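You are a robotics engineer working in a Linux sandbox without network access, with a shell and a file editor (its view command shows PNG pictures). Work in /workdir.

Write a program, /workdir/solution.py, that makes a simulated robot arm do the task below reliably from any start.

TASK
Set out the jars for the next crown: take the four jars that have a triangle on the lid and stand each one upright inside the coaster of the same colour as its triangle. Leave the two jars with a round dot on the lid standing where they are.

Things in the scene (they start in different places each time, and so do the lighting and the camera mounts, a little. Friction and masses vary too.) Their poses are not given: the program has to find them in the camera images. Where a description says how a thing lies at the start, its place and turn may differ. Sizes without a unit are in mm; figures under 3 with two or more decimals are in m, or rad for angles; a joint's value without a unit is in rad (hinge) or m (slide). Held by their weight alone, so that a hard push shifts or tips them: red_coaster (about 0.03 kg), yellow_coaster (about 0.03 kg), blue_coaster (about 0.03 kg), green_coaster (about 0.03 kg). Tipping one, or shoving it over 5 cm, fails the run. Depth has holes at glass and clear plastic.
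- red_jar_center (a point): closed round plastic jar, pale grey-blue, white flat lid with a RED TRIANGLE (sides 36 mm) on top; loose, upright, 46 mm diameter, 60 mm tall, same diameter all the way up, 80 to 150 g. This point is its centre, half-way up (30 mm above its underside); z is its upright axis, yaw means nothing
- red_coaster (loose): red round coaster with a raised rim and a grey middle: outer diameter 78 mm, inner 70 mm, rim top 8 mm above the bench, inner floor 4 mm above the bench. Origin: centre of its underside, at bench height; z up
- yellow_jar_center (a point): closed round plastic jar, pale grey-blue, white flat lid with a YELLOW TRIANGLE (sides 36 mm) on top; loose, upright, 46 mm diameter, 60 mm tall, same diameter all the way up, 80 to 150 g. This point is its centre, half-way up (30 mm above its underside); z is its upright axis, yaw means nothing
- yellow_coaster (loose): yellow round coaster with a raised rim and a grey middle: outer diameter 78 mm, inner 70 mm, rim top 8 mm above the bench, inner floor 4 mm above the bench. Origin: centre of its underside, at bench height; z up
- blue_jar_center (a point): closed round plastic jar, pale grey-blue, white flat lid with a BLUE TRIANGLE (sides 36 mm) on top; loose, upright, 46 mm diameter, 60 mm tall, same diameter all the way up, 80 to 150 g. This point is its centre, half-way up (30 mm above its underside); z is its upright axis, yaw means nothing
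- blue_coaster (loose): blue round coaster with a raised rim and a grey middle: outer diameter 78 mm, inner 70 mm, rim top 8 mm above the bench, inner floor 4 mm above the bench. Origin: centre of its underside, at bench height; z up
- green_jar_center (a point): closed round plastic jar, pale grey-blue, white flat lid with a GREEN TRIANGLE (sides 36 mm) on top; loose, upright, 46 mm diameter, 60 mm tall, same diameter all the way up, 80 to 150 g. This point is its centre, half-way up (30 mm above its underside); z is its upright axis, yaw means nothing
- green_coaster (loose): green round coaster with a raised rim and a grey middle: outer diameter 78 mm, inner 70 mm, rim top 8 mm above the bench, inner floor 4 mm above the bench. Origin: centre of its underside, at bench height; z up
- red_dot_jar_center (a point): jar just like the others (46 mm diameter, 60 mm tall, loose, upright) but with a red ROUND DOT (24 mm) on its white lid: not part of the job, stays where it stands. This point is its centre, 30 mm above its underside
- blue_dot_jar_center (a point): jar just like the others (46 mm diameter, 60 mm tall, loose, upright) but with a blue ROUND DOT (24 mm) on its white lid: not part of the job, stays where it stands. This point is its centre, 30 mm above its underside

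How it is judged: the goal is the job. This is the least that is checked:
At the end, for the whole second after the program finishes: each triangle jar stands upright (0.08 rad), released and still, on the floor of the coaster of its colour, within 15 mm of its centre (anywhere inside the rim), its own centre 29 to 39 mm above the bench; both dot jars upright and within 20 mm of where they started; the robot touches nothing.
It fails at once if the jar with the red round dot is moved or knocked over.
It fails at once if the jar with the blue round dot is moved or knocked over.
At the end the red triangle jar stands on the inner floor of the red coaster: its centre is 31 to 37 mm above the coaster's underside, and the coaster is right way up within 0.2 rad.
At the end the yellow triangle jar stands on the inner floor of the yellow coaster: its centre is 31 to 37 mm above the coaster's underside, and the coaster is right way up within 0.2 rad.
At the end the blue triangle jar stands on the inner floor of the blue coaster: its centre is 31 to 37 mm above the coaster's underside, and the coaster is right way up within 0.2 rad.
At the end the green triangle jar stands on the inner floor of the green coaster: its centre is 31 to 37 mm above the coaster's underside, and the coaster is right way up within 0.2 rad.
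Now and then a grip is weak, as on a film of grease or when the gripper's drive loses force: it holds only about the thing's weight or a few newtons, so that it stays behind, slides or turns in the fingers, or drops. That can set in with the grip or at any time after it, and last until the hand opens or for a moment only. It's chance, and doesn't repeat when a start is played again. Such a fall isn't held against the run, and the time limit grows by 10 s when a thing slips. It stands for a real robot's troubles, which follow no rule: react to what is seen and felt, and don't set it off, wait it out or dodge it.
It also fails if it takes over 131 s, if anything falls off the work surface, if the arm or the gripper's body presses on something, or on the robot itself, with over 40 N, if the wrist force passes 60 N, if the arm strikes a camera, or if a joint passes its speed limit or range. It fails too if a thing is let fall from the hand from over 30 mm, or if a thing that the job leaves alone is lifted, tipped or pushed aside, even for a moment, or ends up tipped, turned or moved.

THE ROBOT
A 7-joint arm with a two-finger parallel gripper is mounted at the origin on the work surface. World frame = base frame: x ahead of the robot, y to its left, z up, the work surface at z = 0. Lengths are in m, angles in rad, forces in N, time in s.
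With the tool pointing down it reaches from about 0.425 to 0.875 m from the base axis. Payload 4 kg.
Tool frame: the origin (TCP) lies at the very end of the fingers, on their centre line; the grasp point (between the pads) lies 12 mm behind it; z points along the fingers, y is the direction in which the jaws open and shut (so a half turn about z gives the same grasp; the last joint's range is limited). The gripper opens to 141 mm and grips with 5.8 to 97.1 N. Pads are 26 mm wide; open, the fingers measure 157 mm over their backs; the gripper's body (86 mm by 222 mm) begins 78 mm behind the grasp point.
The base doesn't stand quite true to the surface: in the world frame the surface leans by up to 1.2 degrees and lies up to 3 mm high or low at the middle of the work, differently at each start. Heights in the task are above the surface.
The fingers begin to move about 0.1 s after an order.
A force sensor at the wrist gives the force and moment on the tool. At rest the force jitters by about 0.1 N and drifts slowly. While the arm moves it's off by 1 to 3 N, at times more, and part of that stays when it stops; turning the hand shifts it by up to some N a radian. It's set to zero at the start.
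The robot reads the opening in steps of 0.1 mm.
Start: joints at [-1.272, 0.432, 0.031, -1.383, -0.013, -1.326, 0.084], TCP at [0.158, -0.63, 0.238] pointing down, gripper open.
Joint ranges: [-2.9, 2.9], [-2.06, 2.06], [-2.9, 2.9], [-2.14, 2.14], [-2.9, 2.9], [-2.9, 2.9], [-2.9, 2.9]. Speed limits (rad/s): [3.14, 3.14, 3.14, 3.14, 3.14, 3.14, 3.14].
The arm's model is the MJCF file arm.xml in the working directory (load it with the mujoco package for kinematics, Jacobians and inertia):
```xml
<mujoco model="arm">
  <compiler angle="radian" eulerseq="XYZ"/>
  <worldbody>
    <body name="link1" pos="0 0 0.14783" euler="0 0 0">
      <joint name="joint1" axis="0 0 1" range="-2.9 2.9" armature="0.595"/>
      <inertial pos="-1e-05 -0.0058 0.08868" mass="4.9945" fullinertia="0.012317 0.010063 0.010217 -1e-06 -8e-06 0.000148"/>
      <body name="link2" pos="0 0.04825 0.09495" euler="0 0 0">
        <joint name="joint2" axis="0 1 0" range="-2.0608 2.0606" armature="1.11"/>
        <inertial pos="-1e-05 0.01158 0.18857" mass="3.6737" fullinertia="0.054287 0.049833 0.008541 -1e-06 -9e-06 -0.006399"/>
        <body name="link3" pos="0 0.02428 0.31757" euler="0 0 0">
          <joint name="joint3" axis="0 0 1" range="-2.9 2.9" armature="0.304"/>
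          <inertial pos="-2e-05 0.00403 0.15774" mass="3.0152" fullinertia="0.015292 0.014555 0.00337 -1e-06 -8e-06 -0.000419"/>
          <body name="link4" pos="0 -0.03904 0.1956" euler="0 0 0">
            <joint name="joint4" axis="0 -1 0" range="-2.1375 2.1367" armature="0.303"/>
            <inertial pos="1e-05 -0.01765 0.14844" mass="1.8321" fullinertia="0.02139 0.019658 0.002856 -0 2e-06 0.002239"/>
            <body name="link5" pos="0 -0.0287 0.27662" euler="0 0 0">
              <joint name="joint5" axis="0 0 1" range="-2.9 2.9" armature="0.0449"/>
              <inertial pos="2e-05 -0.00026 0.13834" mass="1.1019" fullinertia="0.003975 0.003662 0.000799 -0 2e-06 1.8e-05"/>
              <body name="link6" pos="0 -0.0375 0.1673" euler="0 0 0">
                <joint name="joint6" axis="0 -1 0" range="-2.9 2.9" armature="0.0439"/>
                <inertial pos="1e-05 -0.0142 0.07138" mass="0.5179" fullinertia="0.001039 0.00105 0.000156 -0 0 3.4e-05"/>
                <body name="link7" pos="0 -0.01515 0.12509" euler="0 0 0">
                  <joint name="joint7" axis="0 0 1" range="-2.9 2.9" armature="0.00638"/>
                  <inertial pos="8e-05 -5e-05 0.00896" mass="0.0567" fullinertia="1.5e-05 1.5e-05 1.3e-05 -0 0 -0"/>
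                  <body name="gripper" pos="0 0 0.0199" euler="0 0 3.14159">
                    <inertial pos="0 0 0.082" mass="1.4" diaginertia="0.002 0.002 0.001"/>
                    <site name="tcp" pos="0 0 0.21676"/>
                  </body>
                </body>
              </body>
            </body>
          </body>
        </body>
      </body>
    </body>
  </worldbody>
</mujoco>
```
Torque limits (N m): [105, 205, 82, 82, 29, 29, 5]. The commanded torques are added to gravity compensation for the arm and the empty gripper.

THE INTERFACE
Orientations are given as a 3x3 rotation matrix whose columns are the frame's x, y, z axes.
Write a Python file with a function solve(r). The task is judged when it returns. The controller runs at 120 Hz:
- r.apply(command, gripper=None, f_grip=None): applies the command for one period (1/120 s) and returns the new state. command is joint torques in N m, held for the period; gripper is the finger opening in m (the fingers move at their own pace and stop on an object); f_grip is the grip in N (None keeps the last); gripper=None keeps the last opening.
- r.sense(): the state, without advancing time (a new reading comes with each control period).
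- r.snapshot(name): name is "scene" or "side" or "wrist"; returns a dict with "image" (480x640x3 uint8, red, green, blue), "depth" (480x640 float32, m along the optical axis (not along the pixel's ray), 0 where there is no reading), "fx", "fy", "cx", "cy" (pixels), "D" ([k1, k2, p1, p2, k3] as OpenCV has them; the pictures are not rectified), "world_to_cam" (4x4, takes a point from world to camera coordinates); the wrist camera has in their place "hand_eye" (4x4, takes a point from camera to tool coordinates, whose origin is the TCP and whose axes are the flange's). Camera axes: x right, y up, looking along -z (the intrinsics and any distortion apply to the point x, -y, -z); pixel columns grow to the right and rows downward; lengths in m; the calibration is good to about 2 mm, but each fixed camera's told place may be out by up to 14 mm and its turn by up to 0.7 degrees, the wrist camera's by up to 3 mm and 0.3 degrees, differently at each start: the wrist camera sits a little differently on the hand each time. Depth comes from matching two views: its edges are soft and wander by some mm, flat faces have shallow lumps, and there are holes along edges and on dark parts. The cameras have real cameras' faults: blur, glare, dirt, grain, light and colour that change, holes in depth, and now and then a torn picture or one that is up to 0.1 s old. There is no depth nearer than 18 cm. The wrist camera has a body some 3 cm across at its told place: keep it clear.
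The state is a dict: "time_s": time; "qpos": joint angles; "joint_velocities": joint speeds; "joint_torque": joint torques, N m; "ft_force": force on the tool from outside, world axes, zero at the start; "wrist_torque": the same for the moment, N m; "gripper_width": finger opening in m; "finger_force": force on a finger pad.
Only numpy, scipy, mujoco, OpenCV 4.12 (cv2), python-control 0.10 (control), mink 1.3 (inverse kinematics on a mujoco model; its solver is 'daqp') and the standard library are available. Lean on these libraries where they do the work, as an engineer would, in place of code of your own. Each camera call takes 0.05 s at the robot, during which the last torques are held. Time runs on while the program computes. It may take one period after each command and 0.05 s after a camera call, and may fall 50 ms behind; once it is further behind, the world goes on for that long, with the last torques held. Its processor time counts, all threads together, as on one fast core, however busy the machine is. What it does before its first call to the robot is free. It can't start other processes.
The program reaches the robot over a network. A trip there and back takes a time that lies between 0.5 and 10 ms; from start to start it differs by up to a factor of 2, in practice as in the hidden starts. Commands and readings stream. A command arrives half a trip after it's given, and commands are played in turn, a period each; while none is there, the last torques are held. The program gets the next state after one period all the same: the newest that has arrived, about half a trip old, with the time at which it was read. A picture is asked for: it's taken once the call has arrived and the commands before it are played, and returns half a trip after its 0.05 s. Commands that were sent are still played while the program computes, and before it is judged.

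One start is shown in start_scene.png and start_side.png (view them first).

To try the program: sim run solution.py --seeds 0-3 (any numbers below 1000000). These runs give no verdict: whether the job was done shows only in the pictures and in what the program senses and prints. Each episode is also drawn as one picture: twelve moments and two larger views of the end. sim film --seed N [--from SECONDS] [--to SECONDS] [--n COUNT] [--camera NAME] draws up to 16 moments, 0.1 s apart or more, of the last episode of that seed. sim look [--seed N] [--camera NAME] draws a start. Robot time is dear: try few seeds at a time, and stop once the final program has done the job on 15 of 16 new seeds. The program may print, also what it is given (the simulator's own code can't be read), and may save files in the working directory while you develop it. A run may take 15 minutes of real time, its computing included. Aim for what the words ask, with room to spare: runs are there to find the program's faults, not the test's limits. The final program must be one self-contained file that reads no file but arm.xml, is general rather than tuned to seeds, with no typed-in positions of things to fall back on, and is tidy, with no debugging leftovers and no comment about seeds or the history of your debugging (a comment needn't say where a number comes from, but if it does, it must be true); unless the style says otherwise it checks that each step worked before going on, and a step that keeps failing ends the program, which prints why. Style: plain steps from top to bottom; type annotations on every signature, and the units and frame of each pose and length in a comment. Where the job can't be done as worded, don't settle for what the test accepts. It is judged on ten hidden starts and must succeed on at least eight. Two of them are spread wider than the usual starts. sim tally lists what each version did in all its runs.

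View /workdir/start_scene.png

View /workdir/start_side.png

```bash
cd /workdir; ls -la; sim --help; cat arm.xml | head -5; nproc; python -V
```

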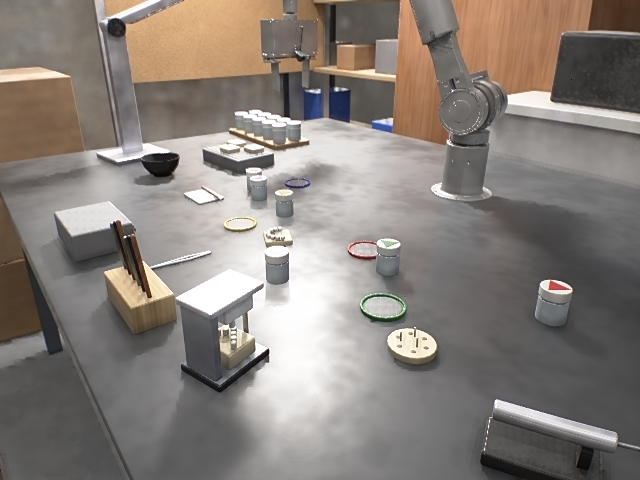

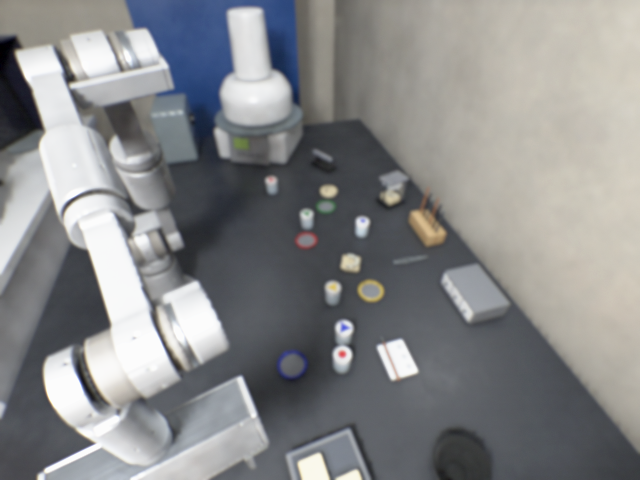

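```text
total 680
drwxr-xr-x  3 agent agent   4096 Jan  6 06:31 .
drwxr-xr-x 23 root  root    4096 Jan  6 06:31 ..
-rw-r--r--  1 agent agent   2415 Jan  1  1970 arm.xml
drwxr-xr-x  2 agent agent   4096 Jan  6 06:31 pics
-rw-r--r--  1 agent agent 339175 Jan  1  1970 start_scene.png
-rw-r--r--  1 agent agent 338686 Jan  1  1970 start_side.png
usage: sim [-h] {run,look,film,tally} ...

positional arguments:
  {run,look,film,tally}

options:
  -h, --help            show this help message and exit
<mujoco model="arm">
  <compiler angle="radian" eulerseq="XYZ"/>
  <worldbody>
    <body name="link1" pos="0 0 0.14783" euler="0 0 0">
      <joint name="joint1" axis="0 0 1" range="-2.9 2.9" armature="0.595"/>
4
Python 3.13.15
```

```bash
cd /workdir; sim run --help; sim look --help; sim film --help; sim tally; ls pics; for s in 1 2 3; do sim look --seed $s; done; sim look --seed 1 --camera wrist
```

```text
usage: sim run [-h] [--seeds SEEDS] [--film] program

positional arguments:
  program

options:
  -h, --help     show this help message and exit
  --seeds SEEDS
  --film
usage: sim look [-h] [--seed SEED] [--camera CAMERA]

options:
  -h, --help       show this help message and exit
  --seed SEED
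  --camera CAMERA
usage: sim film [-h] [--seed SEED] [--from START] [--to STOP] [--n N]
                [--camera CAMERA]

options:
  -h, --help       show this help message and exit
  --seed SEED
  --from START
  --to STOP
  --n N
  --camera CAMERA
no runs yet
picture: /workdir/pics/look_1.png
picture: /workdir/pics/look_2.png
picture: /workdir/pics/look_3.png
picture: /workdir/pics/look_4.png
```

View /workdir/pics/look_1.png

View /workdir/pics/look_2.png

View /workdir/pics/look_3.png

View /workdir/pics/look_4.png

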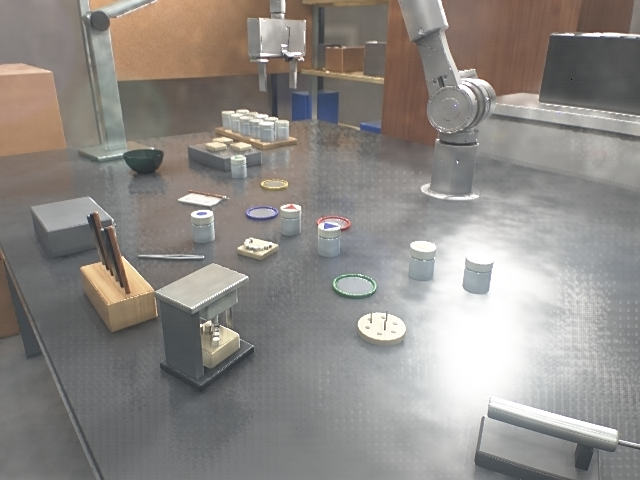

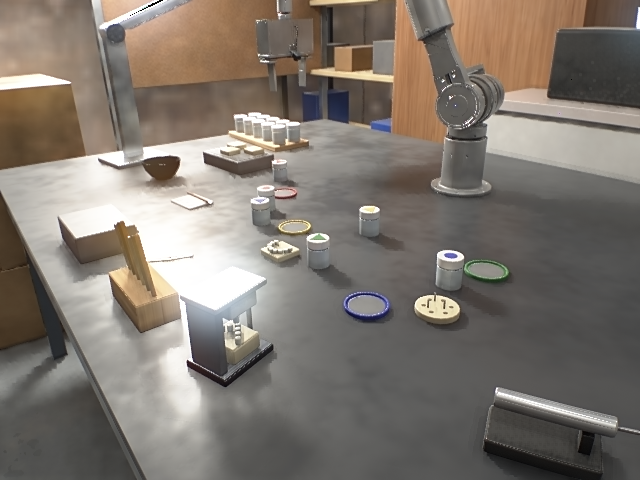

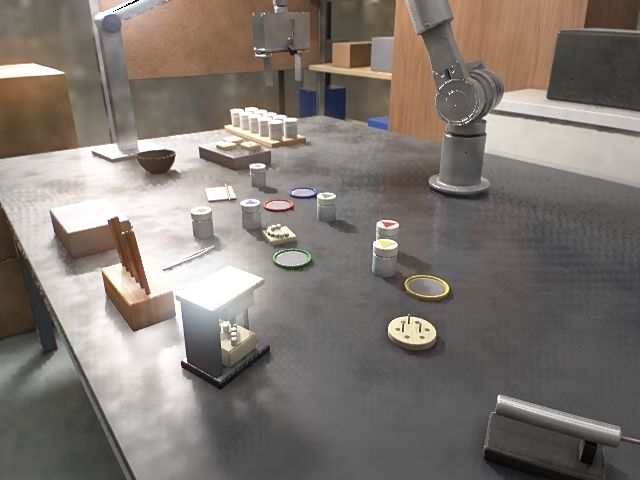

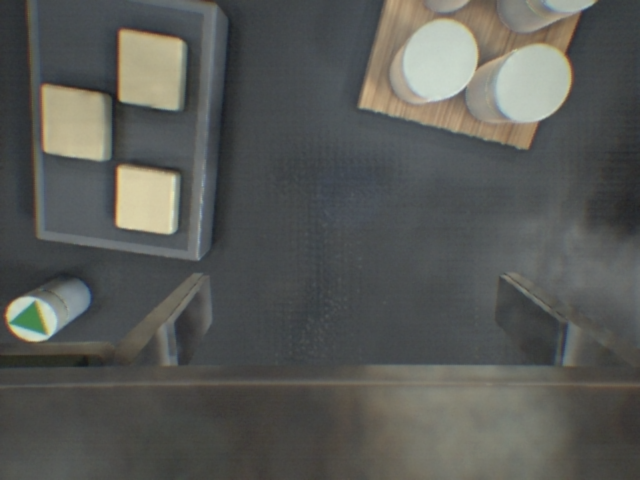

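```bash
mkdir -p /workdir/dev && cd /workdir && cat > dev/probe.py <<'E'
import numpy as np, pickle
def solve(r):
    np.set_printoptions(precision=4, suppress=True)
    s=r.sense(); print(s)
    out={}
    for n in ("scene","side","wrist"):
        p=r.snapshot(n); out[n]=p
        print(n,{k:v for k,v in p.items() if k not in("image","depth")})
        print(r.sense()["time_s"])
    for i in range(60): s=r.apply(np.zeros(7),gripper=0.07)
    print(s)
    pickle.dump(out,open("dev/probe.pkl","wb"))
E
sim run dev/probe.py --seeds 0; ls dev pics
```

```text
seed 0: ran (1.97 s)
  peaks (forces smoothed over 0.04 s; joint_speed as a share of its limit): {'wrist_N': 2.47, 'joint_speed': 0.01}
  printed:
    {'time_s': 0.0, 'qpos': array([-1.2686,  0.4376,  0.0343, -1.3884, -0.0097, -1.3258,  0.0858]), 'joint_velocities': array([-0.0036, -0.0015, -0.0029, -0.0001,  0.0017,  0.0055,  0.0006]), 'joint_torque': array([ -0.1779, -33.4249,  -2.021 ,  14.7746,  -1.1709,  -0.0554,
             0.0431]), 'ft_force': array([0., 0., 0.]), 'wrist_torque': array([-0.0042, -0.0027, -0.0063]), 'finger_force': 0.0, 'gripper_width': 0.140539}
    scene {'fx': 485.0, 'fy': 485.0, 'cx': 310.5, 'cy': 219.0, 'D': array([ 0.16, -0.22,  0.  ,  0.  ,  0.  ]), 'world_to_cam': array([[-0.8073,  0.5898,  0.0216,  0.3988],
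           [-0.2189, -0.3332,  0.9171,  0.0737],
           [ 0.5481,  0.7356,  0.3981, -1.399 ],
           [ 0.    ,  0.    ,  0.    ,  1.    ]])}
    0.0583
    side {'fx': 334.0, 'fy': 334.0, 'cx': 323.2142857142857, 'cy': 246.92857142857142, 'D': array([-0.0299,  0.    ,  0.    ,  0.    ,  0.    ]), 'world_to_cam': array([[ 0.9683, -0.2496, -0.0038, -0.5053],
           [ 0.1723,  0.6571,  0.7339, -0.1289],
           [-0.1806, -0.7113,  0.6793, -1.0739],
           [ 0.    ,  0.    ,  0.    ,  1.    ]])}
    0.1083
    wrist {'fx': 422.1333333333333, 'fy': 422.1333333333333, 'cx': 316.56666666666666, 'cy': 239.63333333333333, 'D': array([0.043, 0.   , 0.   , 0.   , 0.   ]), 'hand_eye': array([[-0.0006,  0.9688,  0.2479,  0.0788],
           [ 1.    ,  0.0005,  0.0006, -0.0188],
           [ 0.0004,  0.2479, -0.9688, -0.1969],
           [ 0.    ,  0.    ,  0.    ,  1.    ]])}
    0.1667
    {'time_s': 0.6667, 'qpos': array([-1.2688,  0.4374,  0.0341, -1.3882, -0.0099, -1.3254,  0.0858]), 'joint_velocities': array([ 0.0001, -0.0022, -0.002 ,  0.0006, -0.001 ,  0.003 ,  0.0033]), 'joint_torque': array([ -0.1563, -34.2777,  -1.4113,  15.2726,  -0.9461,   0.0687,
            -0.0433]), 'ft_force': array([-1.2623, -0.1493,  1.1959]), 'wrist_torque': array([-0.0405,  0.1115, -0.0013]), 'finger_force': 0.0, 'gripper_width': 0.091035}
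seed 0 drawn, picture: /workdir/pics/film_1_0.png
1 run
dev:
probe.pkl
probe.py

pics:
film_1_0.png
look_1.png
look_2.png
look_3.png
look_4.png
```

```bash
cd /workdir && cat > dev/top.py <<'E'
import numpy as np, pickle, cv2
o=pickle.load(open("dev/probe.pkl","rb"))
ims=[]
for n in("scene","side"):
    p=o[n]; T=np.linalg.inv(p["world_to_cam"]); print(n,T[:3,3])
    K=np.array([[p["fx"],0,p["cx"]],[0,p["fy"],p["cy"]],[0,0,1]])
    u,v=np.meshgrid(np.arange(640.),np.arange(480.))
    xy=cv2.undistortPoints(np.stack([u,v],-1).reshape(-1,1,2),K,p["D"]).reshape(-1,2)
    d=p["depth"].ravel(); P=np.c_[xy[:,0]*d,-xy[:,1]*d,-d]@T[:3,:3].T+T[:3,3]
    ok=(d>0)&(P[:,2]<.7)
    im=np.zeros((900,600,3),np.uint8);h=im.copy()
    i=((0.9-P[:,1])*500).astype(int);j=(P[:,0]*500).astype(int)
    ok&=(i>=0)&(i<900)&(j>=0)&(j<600)
    idx=np.where(ok)[0]; idx=idx[np.argsort(P[idx,2])]
    im[i[idx],j[idx]]=p["image"].reshape(-1,3)[idx][:,::-1]
    h[i[idx],j[idx]]=cv2.applyColorMap(np.clip((P[idx,2]+.02)/.25*255,0,255).astype(np.uint8)[:,None],cv2.COLORMAP_TURBO)[:,0]
    for x in (im,h):
        for k in range(0,900,50): x[k,::4]=255
        for k in range(0,600,50): x[::4,k]=255
    ims+= [im,h]
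cv2.imwrite("dev/top.png",np.hstack([ims[0],ims[1],ims[2]]))
E
python dev/top.py
```

View /workdir/dev/top.png

```text
scene [1.1048298  0.81855194 0.48072227]
side [ 0.31747027 -0.80522497  0.82213677]
```

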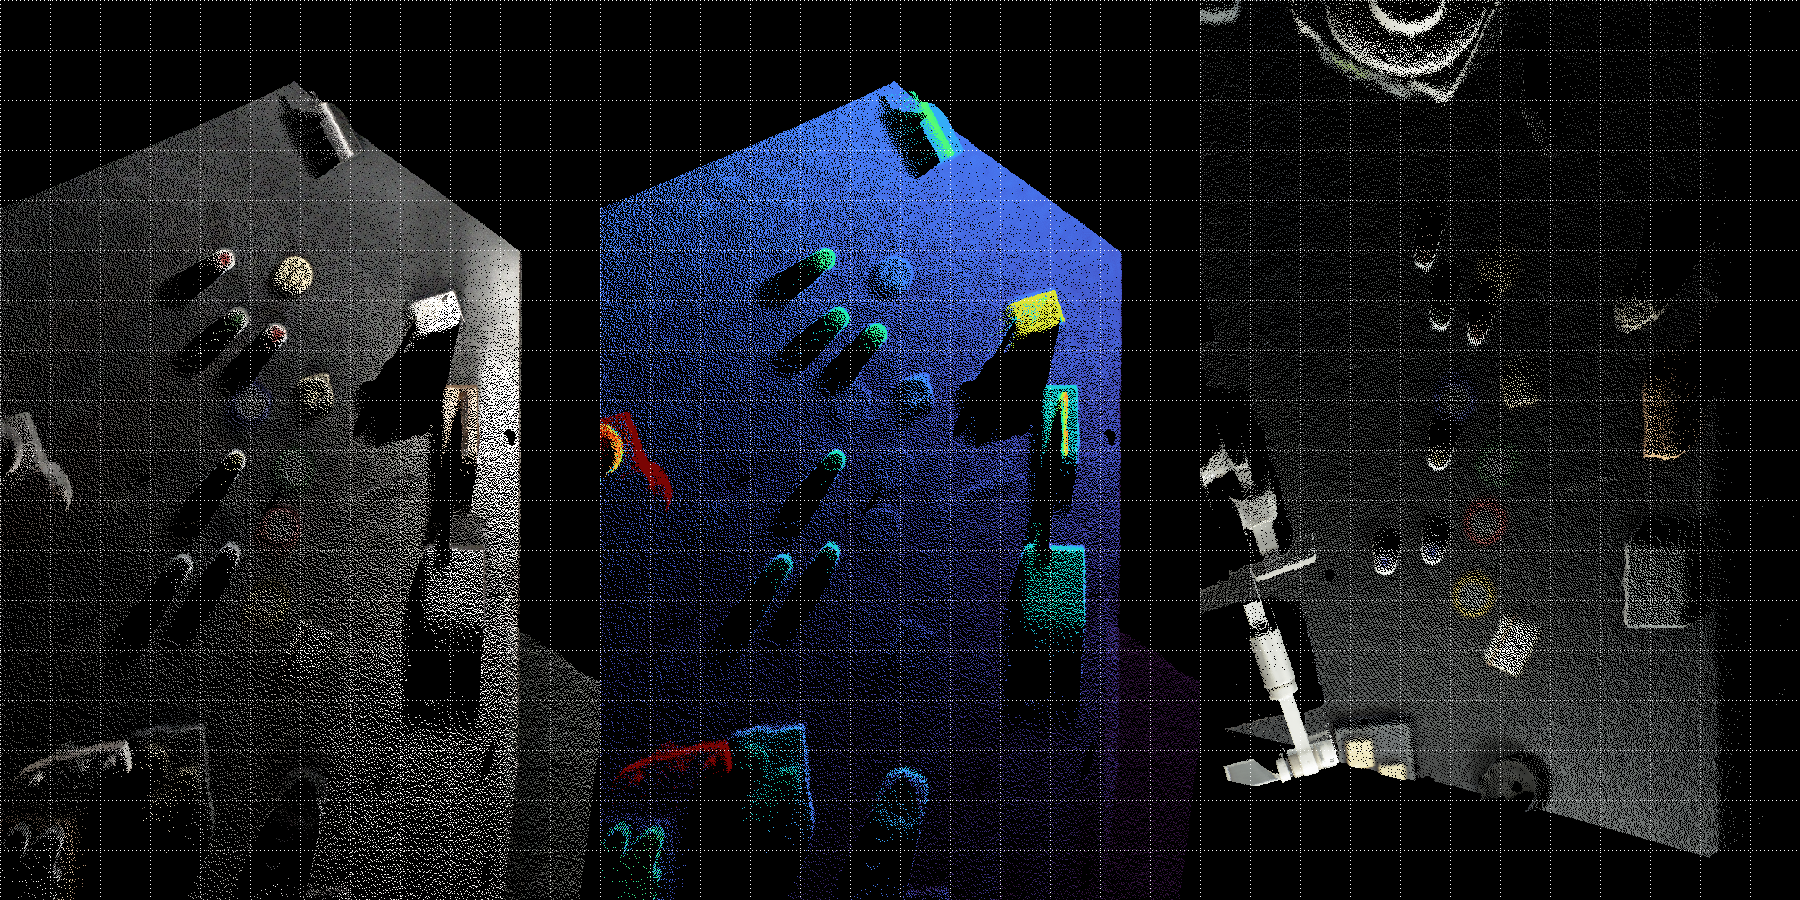

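```bash
cd /workdir && cat > dev/motion.py <<'E'
from __future__ import annotations
from typing import Any, Callable
import cv2, mink, mujoco
import numpy as np
from scipy.interpolate import CubicSpline
from scipy.spatial.transform import Rotation, Slerp
Array=np.ndarray
DT=1/120
class StepFailed(Exception): pass
def pose(position, rotation):
    T=np.eye(4);T[:3,:3]=rotation;T[:3,3]=position;return T
def down(yaw):
    c,s=np.cos(yaw),np.sin(yaw)
    return np.array([[c,s,0],[s,-c,0],[0,0,-1.]])
class Arm:
    def __init__(self,r):
        self.r=r
        self.model=mujoco.MjModel.from_xml_path("arm.xml"); self.model.opt.gravity[:]=0
        self.data=mujoco.MjData(self.model)
        self.config=mink.Configuration(self.model)
        self.task=mink.FrameTask("tcp","site",1.0,0.5)
        self.posture=mink.PostureTask(self.model,cost=np.array([0,0,1,0,0.3,0,0])*0.01)
        self.posture.set_target(np.zeros(7))
        self.limits=[mink.ConfigurationLimit(self.model,min_distance_from_limits=0.04)]
        self.state=r.sense(); self.q=self.state["qpos"].copy(); self.bias=np.zeros(7); self.log=[]
    def fk(self,q):
        self.data.qpos[:]=q; mujoco.mj_kinematics(self.model,self.data)
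        return pose(self.data.site_xpos[0],self.data.site_xmat[0].reshape(3,3))
    def ik(self,T,q):
        self.config.update(q); self.task.set_target(mink.SE3.from_matrix(T))
        for _ in range(30):
            v=mink.solve_ik(self.config,[self.task,self.posture],1.0,"daqp",1e-6,limits=self.limits)
            self.config.integrate_inplace(v,1.0)
            if np.abs(v).max()<1e-3: break
        if np.abs(self.task.compute_error(self.config)).max()>1e-3: raise StepFailed("reach")
        return self.config.q.copy()
    def tick(self,v=np.zeros(7),a=np.zeros(7),**g):
        s=self.state; e=self.q-s["qpos"]; de=v-s["joint_velocities"]
        self.data.qpos[:]=s["qpos"]; self.data.qvel[:]=v
        mujoco.mj_forward(self.model,self.data)
        M=np.zeros((7,7)); mujoco.mj_fullM(self.model,M,self.data.qM) if hasattr(self.data,"qM") else mujoco.mj_fullM(self.model,self.data,M)
        W=20.
        self.bias+=M@(W*W*e)*4*DT
        tau=M@(a+W*W*e+1.6*W*de)+self.data.qfrc_bias+self.bias
        self.log.append(np.r_[s["time_s"],self.q,s["qpos"],v,s["joint_velocities"],tau,a,self.bias,s["ft_force"],s["gripper_width"],s["finger_force"]])
        self.state=self.r.apply(np.clip(tau,-LIM,LIM),**g)
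    def hold(self,t,**g):
        for _ in range(round(t/DT)): self.tick(**g)
    def move(self,T,speed=0.3):
        A=self.fk(self.q); n=8; sl=Slerp([0,1],Rotation.from_matrix([A[:3,:3],T[:3,:3]]))
        qs=[self.q]
        for u in np.linspace(0,1,n+1)[1:]: qs.append(self.ik(pose(A[:3,3]*(1-u)+T[:3,3]*u,sl(u).as_matrix()),qs[-1]))
        sp=CubicSpline(np.linspace(0,1,n+1),qs)
        D=max(0.6,1.875*np.linalg.norm(A[:3,3]-T[:3,3])/speed,1.875*np.abs(qs[-1]-qs[0]).max()/1.5)
        self.tick(); t0=self.state["time_s"]
        while True:
            x=min(1,(self.state["time_s"]-t0)/D)
            u=10*x**3-15*x**4+6*x**5; du=30*x*x*(1-x)**2/D; ddu=60*x*(1-x)*(1-2*x)/D/D
            self.q=sp(u); self.tick(sp(u,1)*du,sp(u,2)*du*du+sp(u,1)*ddu)
            if x>=1:break
LIM=np.array([105,205,82,82,29,29,5])*.8
E
cat > dev/t0.py <<'E'
import sys; sys.path.insert(0,"dev")
from motion import *
import time
np.set_printoptions(precision=3,suppress=True)
class R:
    def sense(s): return {"qpos":np.array([-1.272, 0.432, 0.031, -1.383, -0.013, -1.326, 0.084])}
a=Arm(R()); print(a.fk(a.q), mujoco.__version__)
for z in (0.02,0.1,0.2,0.3,0.4):
  for rad in (0.3,0.35,0.38,0.4,0.42,0.45,0.5,0.6,0.8,0.85):
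    T=a.fk(a.q); az=-1.3; T[:3,3]=[rad*np.cos(az),rad*np.sin(az),z]
    t=time.time()
    try: print(z,rad,a.ik(T,a.q),round(time.time()-t,4))
    except StepFailed: print(z,rad,"no")
E
python dev/t0.py
```

```text
[[ 0.244 -0.97   0.001  0.158]
 [-0.97  -0.244 -0.001 -0.631]
 [ 0.001 -0.    -1.     0.239]
 [ 0.     0.     0.     1.   ]] 3.10.0
0.02 0.3 no
0.02 0.35 no
0.02 0.38 no
0.02 0.4 no
0.02 0.42 [-0.786  0.42  -0.485 -2.097  0.304 -0.691 -0.147] 0.0007
0.02 0.45 [-1.071  0.365 -0.148 -2.097  0.084 -0.684  0.051] 0.001
0.02 0.5 [-1.204  0.407  0.    -2.01   0.    -0.724  0.12 ] 0.001
0.02 0.6 [-1.22   0.551  0.    -1.756  0.    -0.834  0.104] 0.0006
0.02 0.8 [-1.24   0.881  0.    -1.126  0.    -1.134  0.084] 0.0006
0.02 0.85 [-1.244  0.988  0.    -0.913  0.    -1.241  0.081] 0.0007
0.1 0.3 no
0.1 0.35 no
0.1 0.38 no
0.1 0.4 [-0.813  0.2   -0.403 -2.097  0.104 -0.862  0.047] 0.0012
0.1 0.42 [-1.058  0.18  -0.142 -2.097  0.034 -0.866  0.105] 0.001
0.1 0.45 [-1.194  0.207  0.    -2.056  0.    -0.878  0.131] 0.0009
0.1 0.5 [-1.204  0.291  0.    -1.941  0.    -0.909  0.12 ] 0.0007
0.1 0.6 [-1.22   0.455  0.    -1.692  0.    -0.994  0.104] 0.0007
0.1 0.8 [-1.24   0.818  0.    -1.055  0.    -1.268  0.084] 0.0006
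0.1 0.85 [-1.244  0.935  0.    -0.831  0.    -1.375  0.081] 0.0006
0.2 0.3 no
0.2 0.35 no
0.2 0.38 [-1.174 -0.044 -0.    -2.067  0.    -1.119  0.151] 0.001
0.2 0.4 [-1.18  -0.005  0.    -2.028  0.    -1.117  0.144] 0.0008
0.2 0.42 [-1.186  0.034  0.    -1.988  0.    -1.118  0.138] 0.0007
0.2 0.45 [-1.194  0.092  0.    -1.927  0.    -1.123  0.131] 0.0006
0.2 0.5 [-1.204  0.184  0.    -1.817  0.    -1.139  0.12 ] 0.0006
0.2 0.6 [-1.22   0.366  0.    -1.574  0.    -1.201  0.104] 0.0005
0.2 0.8 [-1.24   0.77   0.    -0.913  0.    -1.458  0.084] 0.0006
0.2 0.85 [-1.244  0.908  0.    -0.656  0.    -1.577  0.081] 0.0006
0.3 0.3 no
0.3 0.35 [-1.163 -0.174 -0.    -1.941  0.    -1.374  0.162] 0.0008
0.3 0.38 [-1.174 -0.113 -0.    -1.89   0.    -1.364  0.151] 0.0007
0.3 0.4 [-1.18  -0.073 -0.    -1.854  0.    -1.359  0.144] 0.0006
0.3 0.42 [-1.186 -0.033 -0.    -1.817  0.    -1.357  0.139] 0.0007
0.3 0.45 [-1.194  0.026  0.    -1.758  0.    -1.357  0.131] 0.0007
0.3 0.5 [-1.204  0.123  0.    -1.653  0.    -1.365  0.12 ] 0.0007
0.3 0.6 [-1.22   0.316  0.    -1.411  0.    -1.414  0.104] 0.0005
0.3 0.8 [-1.24   0.77   0.    -0.687  0.    -1.684  0.084] 0.0006
0.3 0.85 [-1.244  0.972  0.    -0.303  0.    -1.866  0.081] 0.0009
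0.4 0.3 [-1.14  -0.291 -0.    -1.8    0.    -1.632  0.185] 0.0008
0.4 0.35 [-1.163 -0.191 -0.    -1.727  0.    -1.604  0.162] 0.0007
0.4 0.38 [-1.174 -0.131 -0.    -1.679  0.    -1.593  0.151] 0.0007
0.4 0.4 [-1.18  -0.092 -0.    -1.645  0.    -1.588  0.144] 0.0006
0.4 0.42 [-1.186 -0.052 -0.    -1.609  0.    -1.585  0.139] 0.0007
0.4 0.45 [-1.194  0.006  0.    -1.551  0.    -1.583  0.131] 0.0007
0.4 0.5 [-1.204  0.105  0.    -1.447  0.    -1.589  0.12 ] 0.0007
0.4 0.6 [-1.22   0.307  0.    -1.197  0.    -1.637  0.104] 0.0006
0.4 0.8 [-1.24   0.9    0.    -0.204  0.    -2.037  0.085] 0.0009
0.4 0.85 no
```

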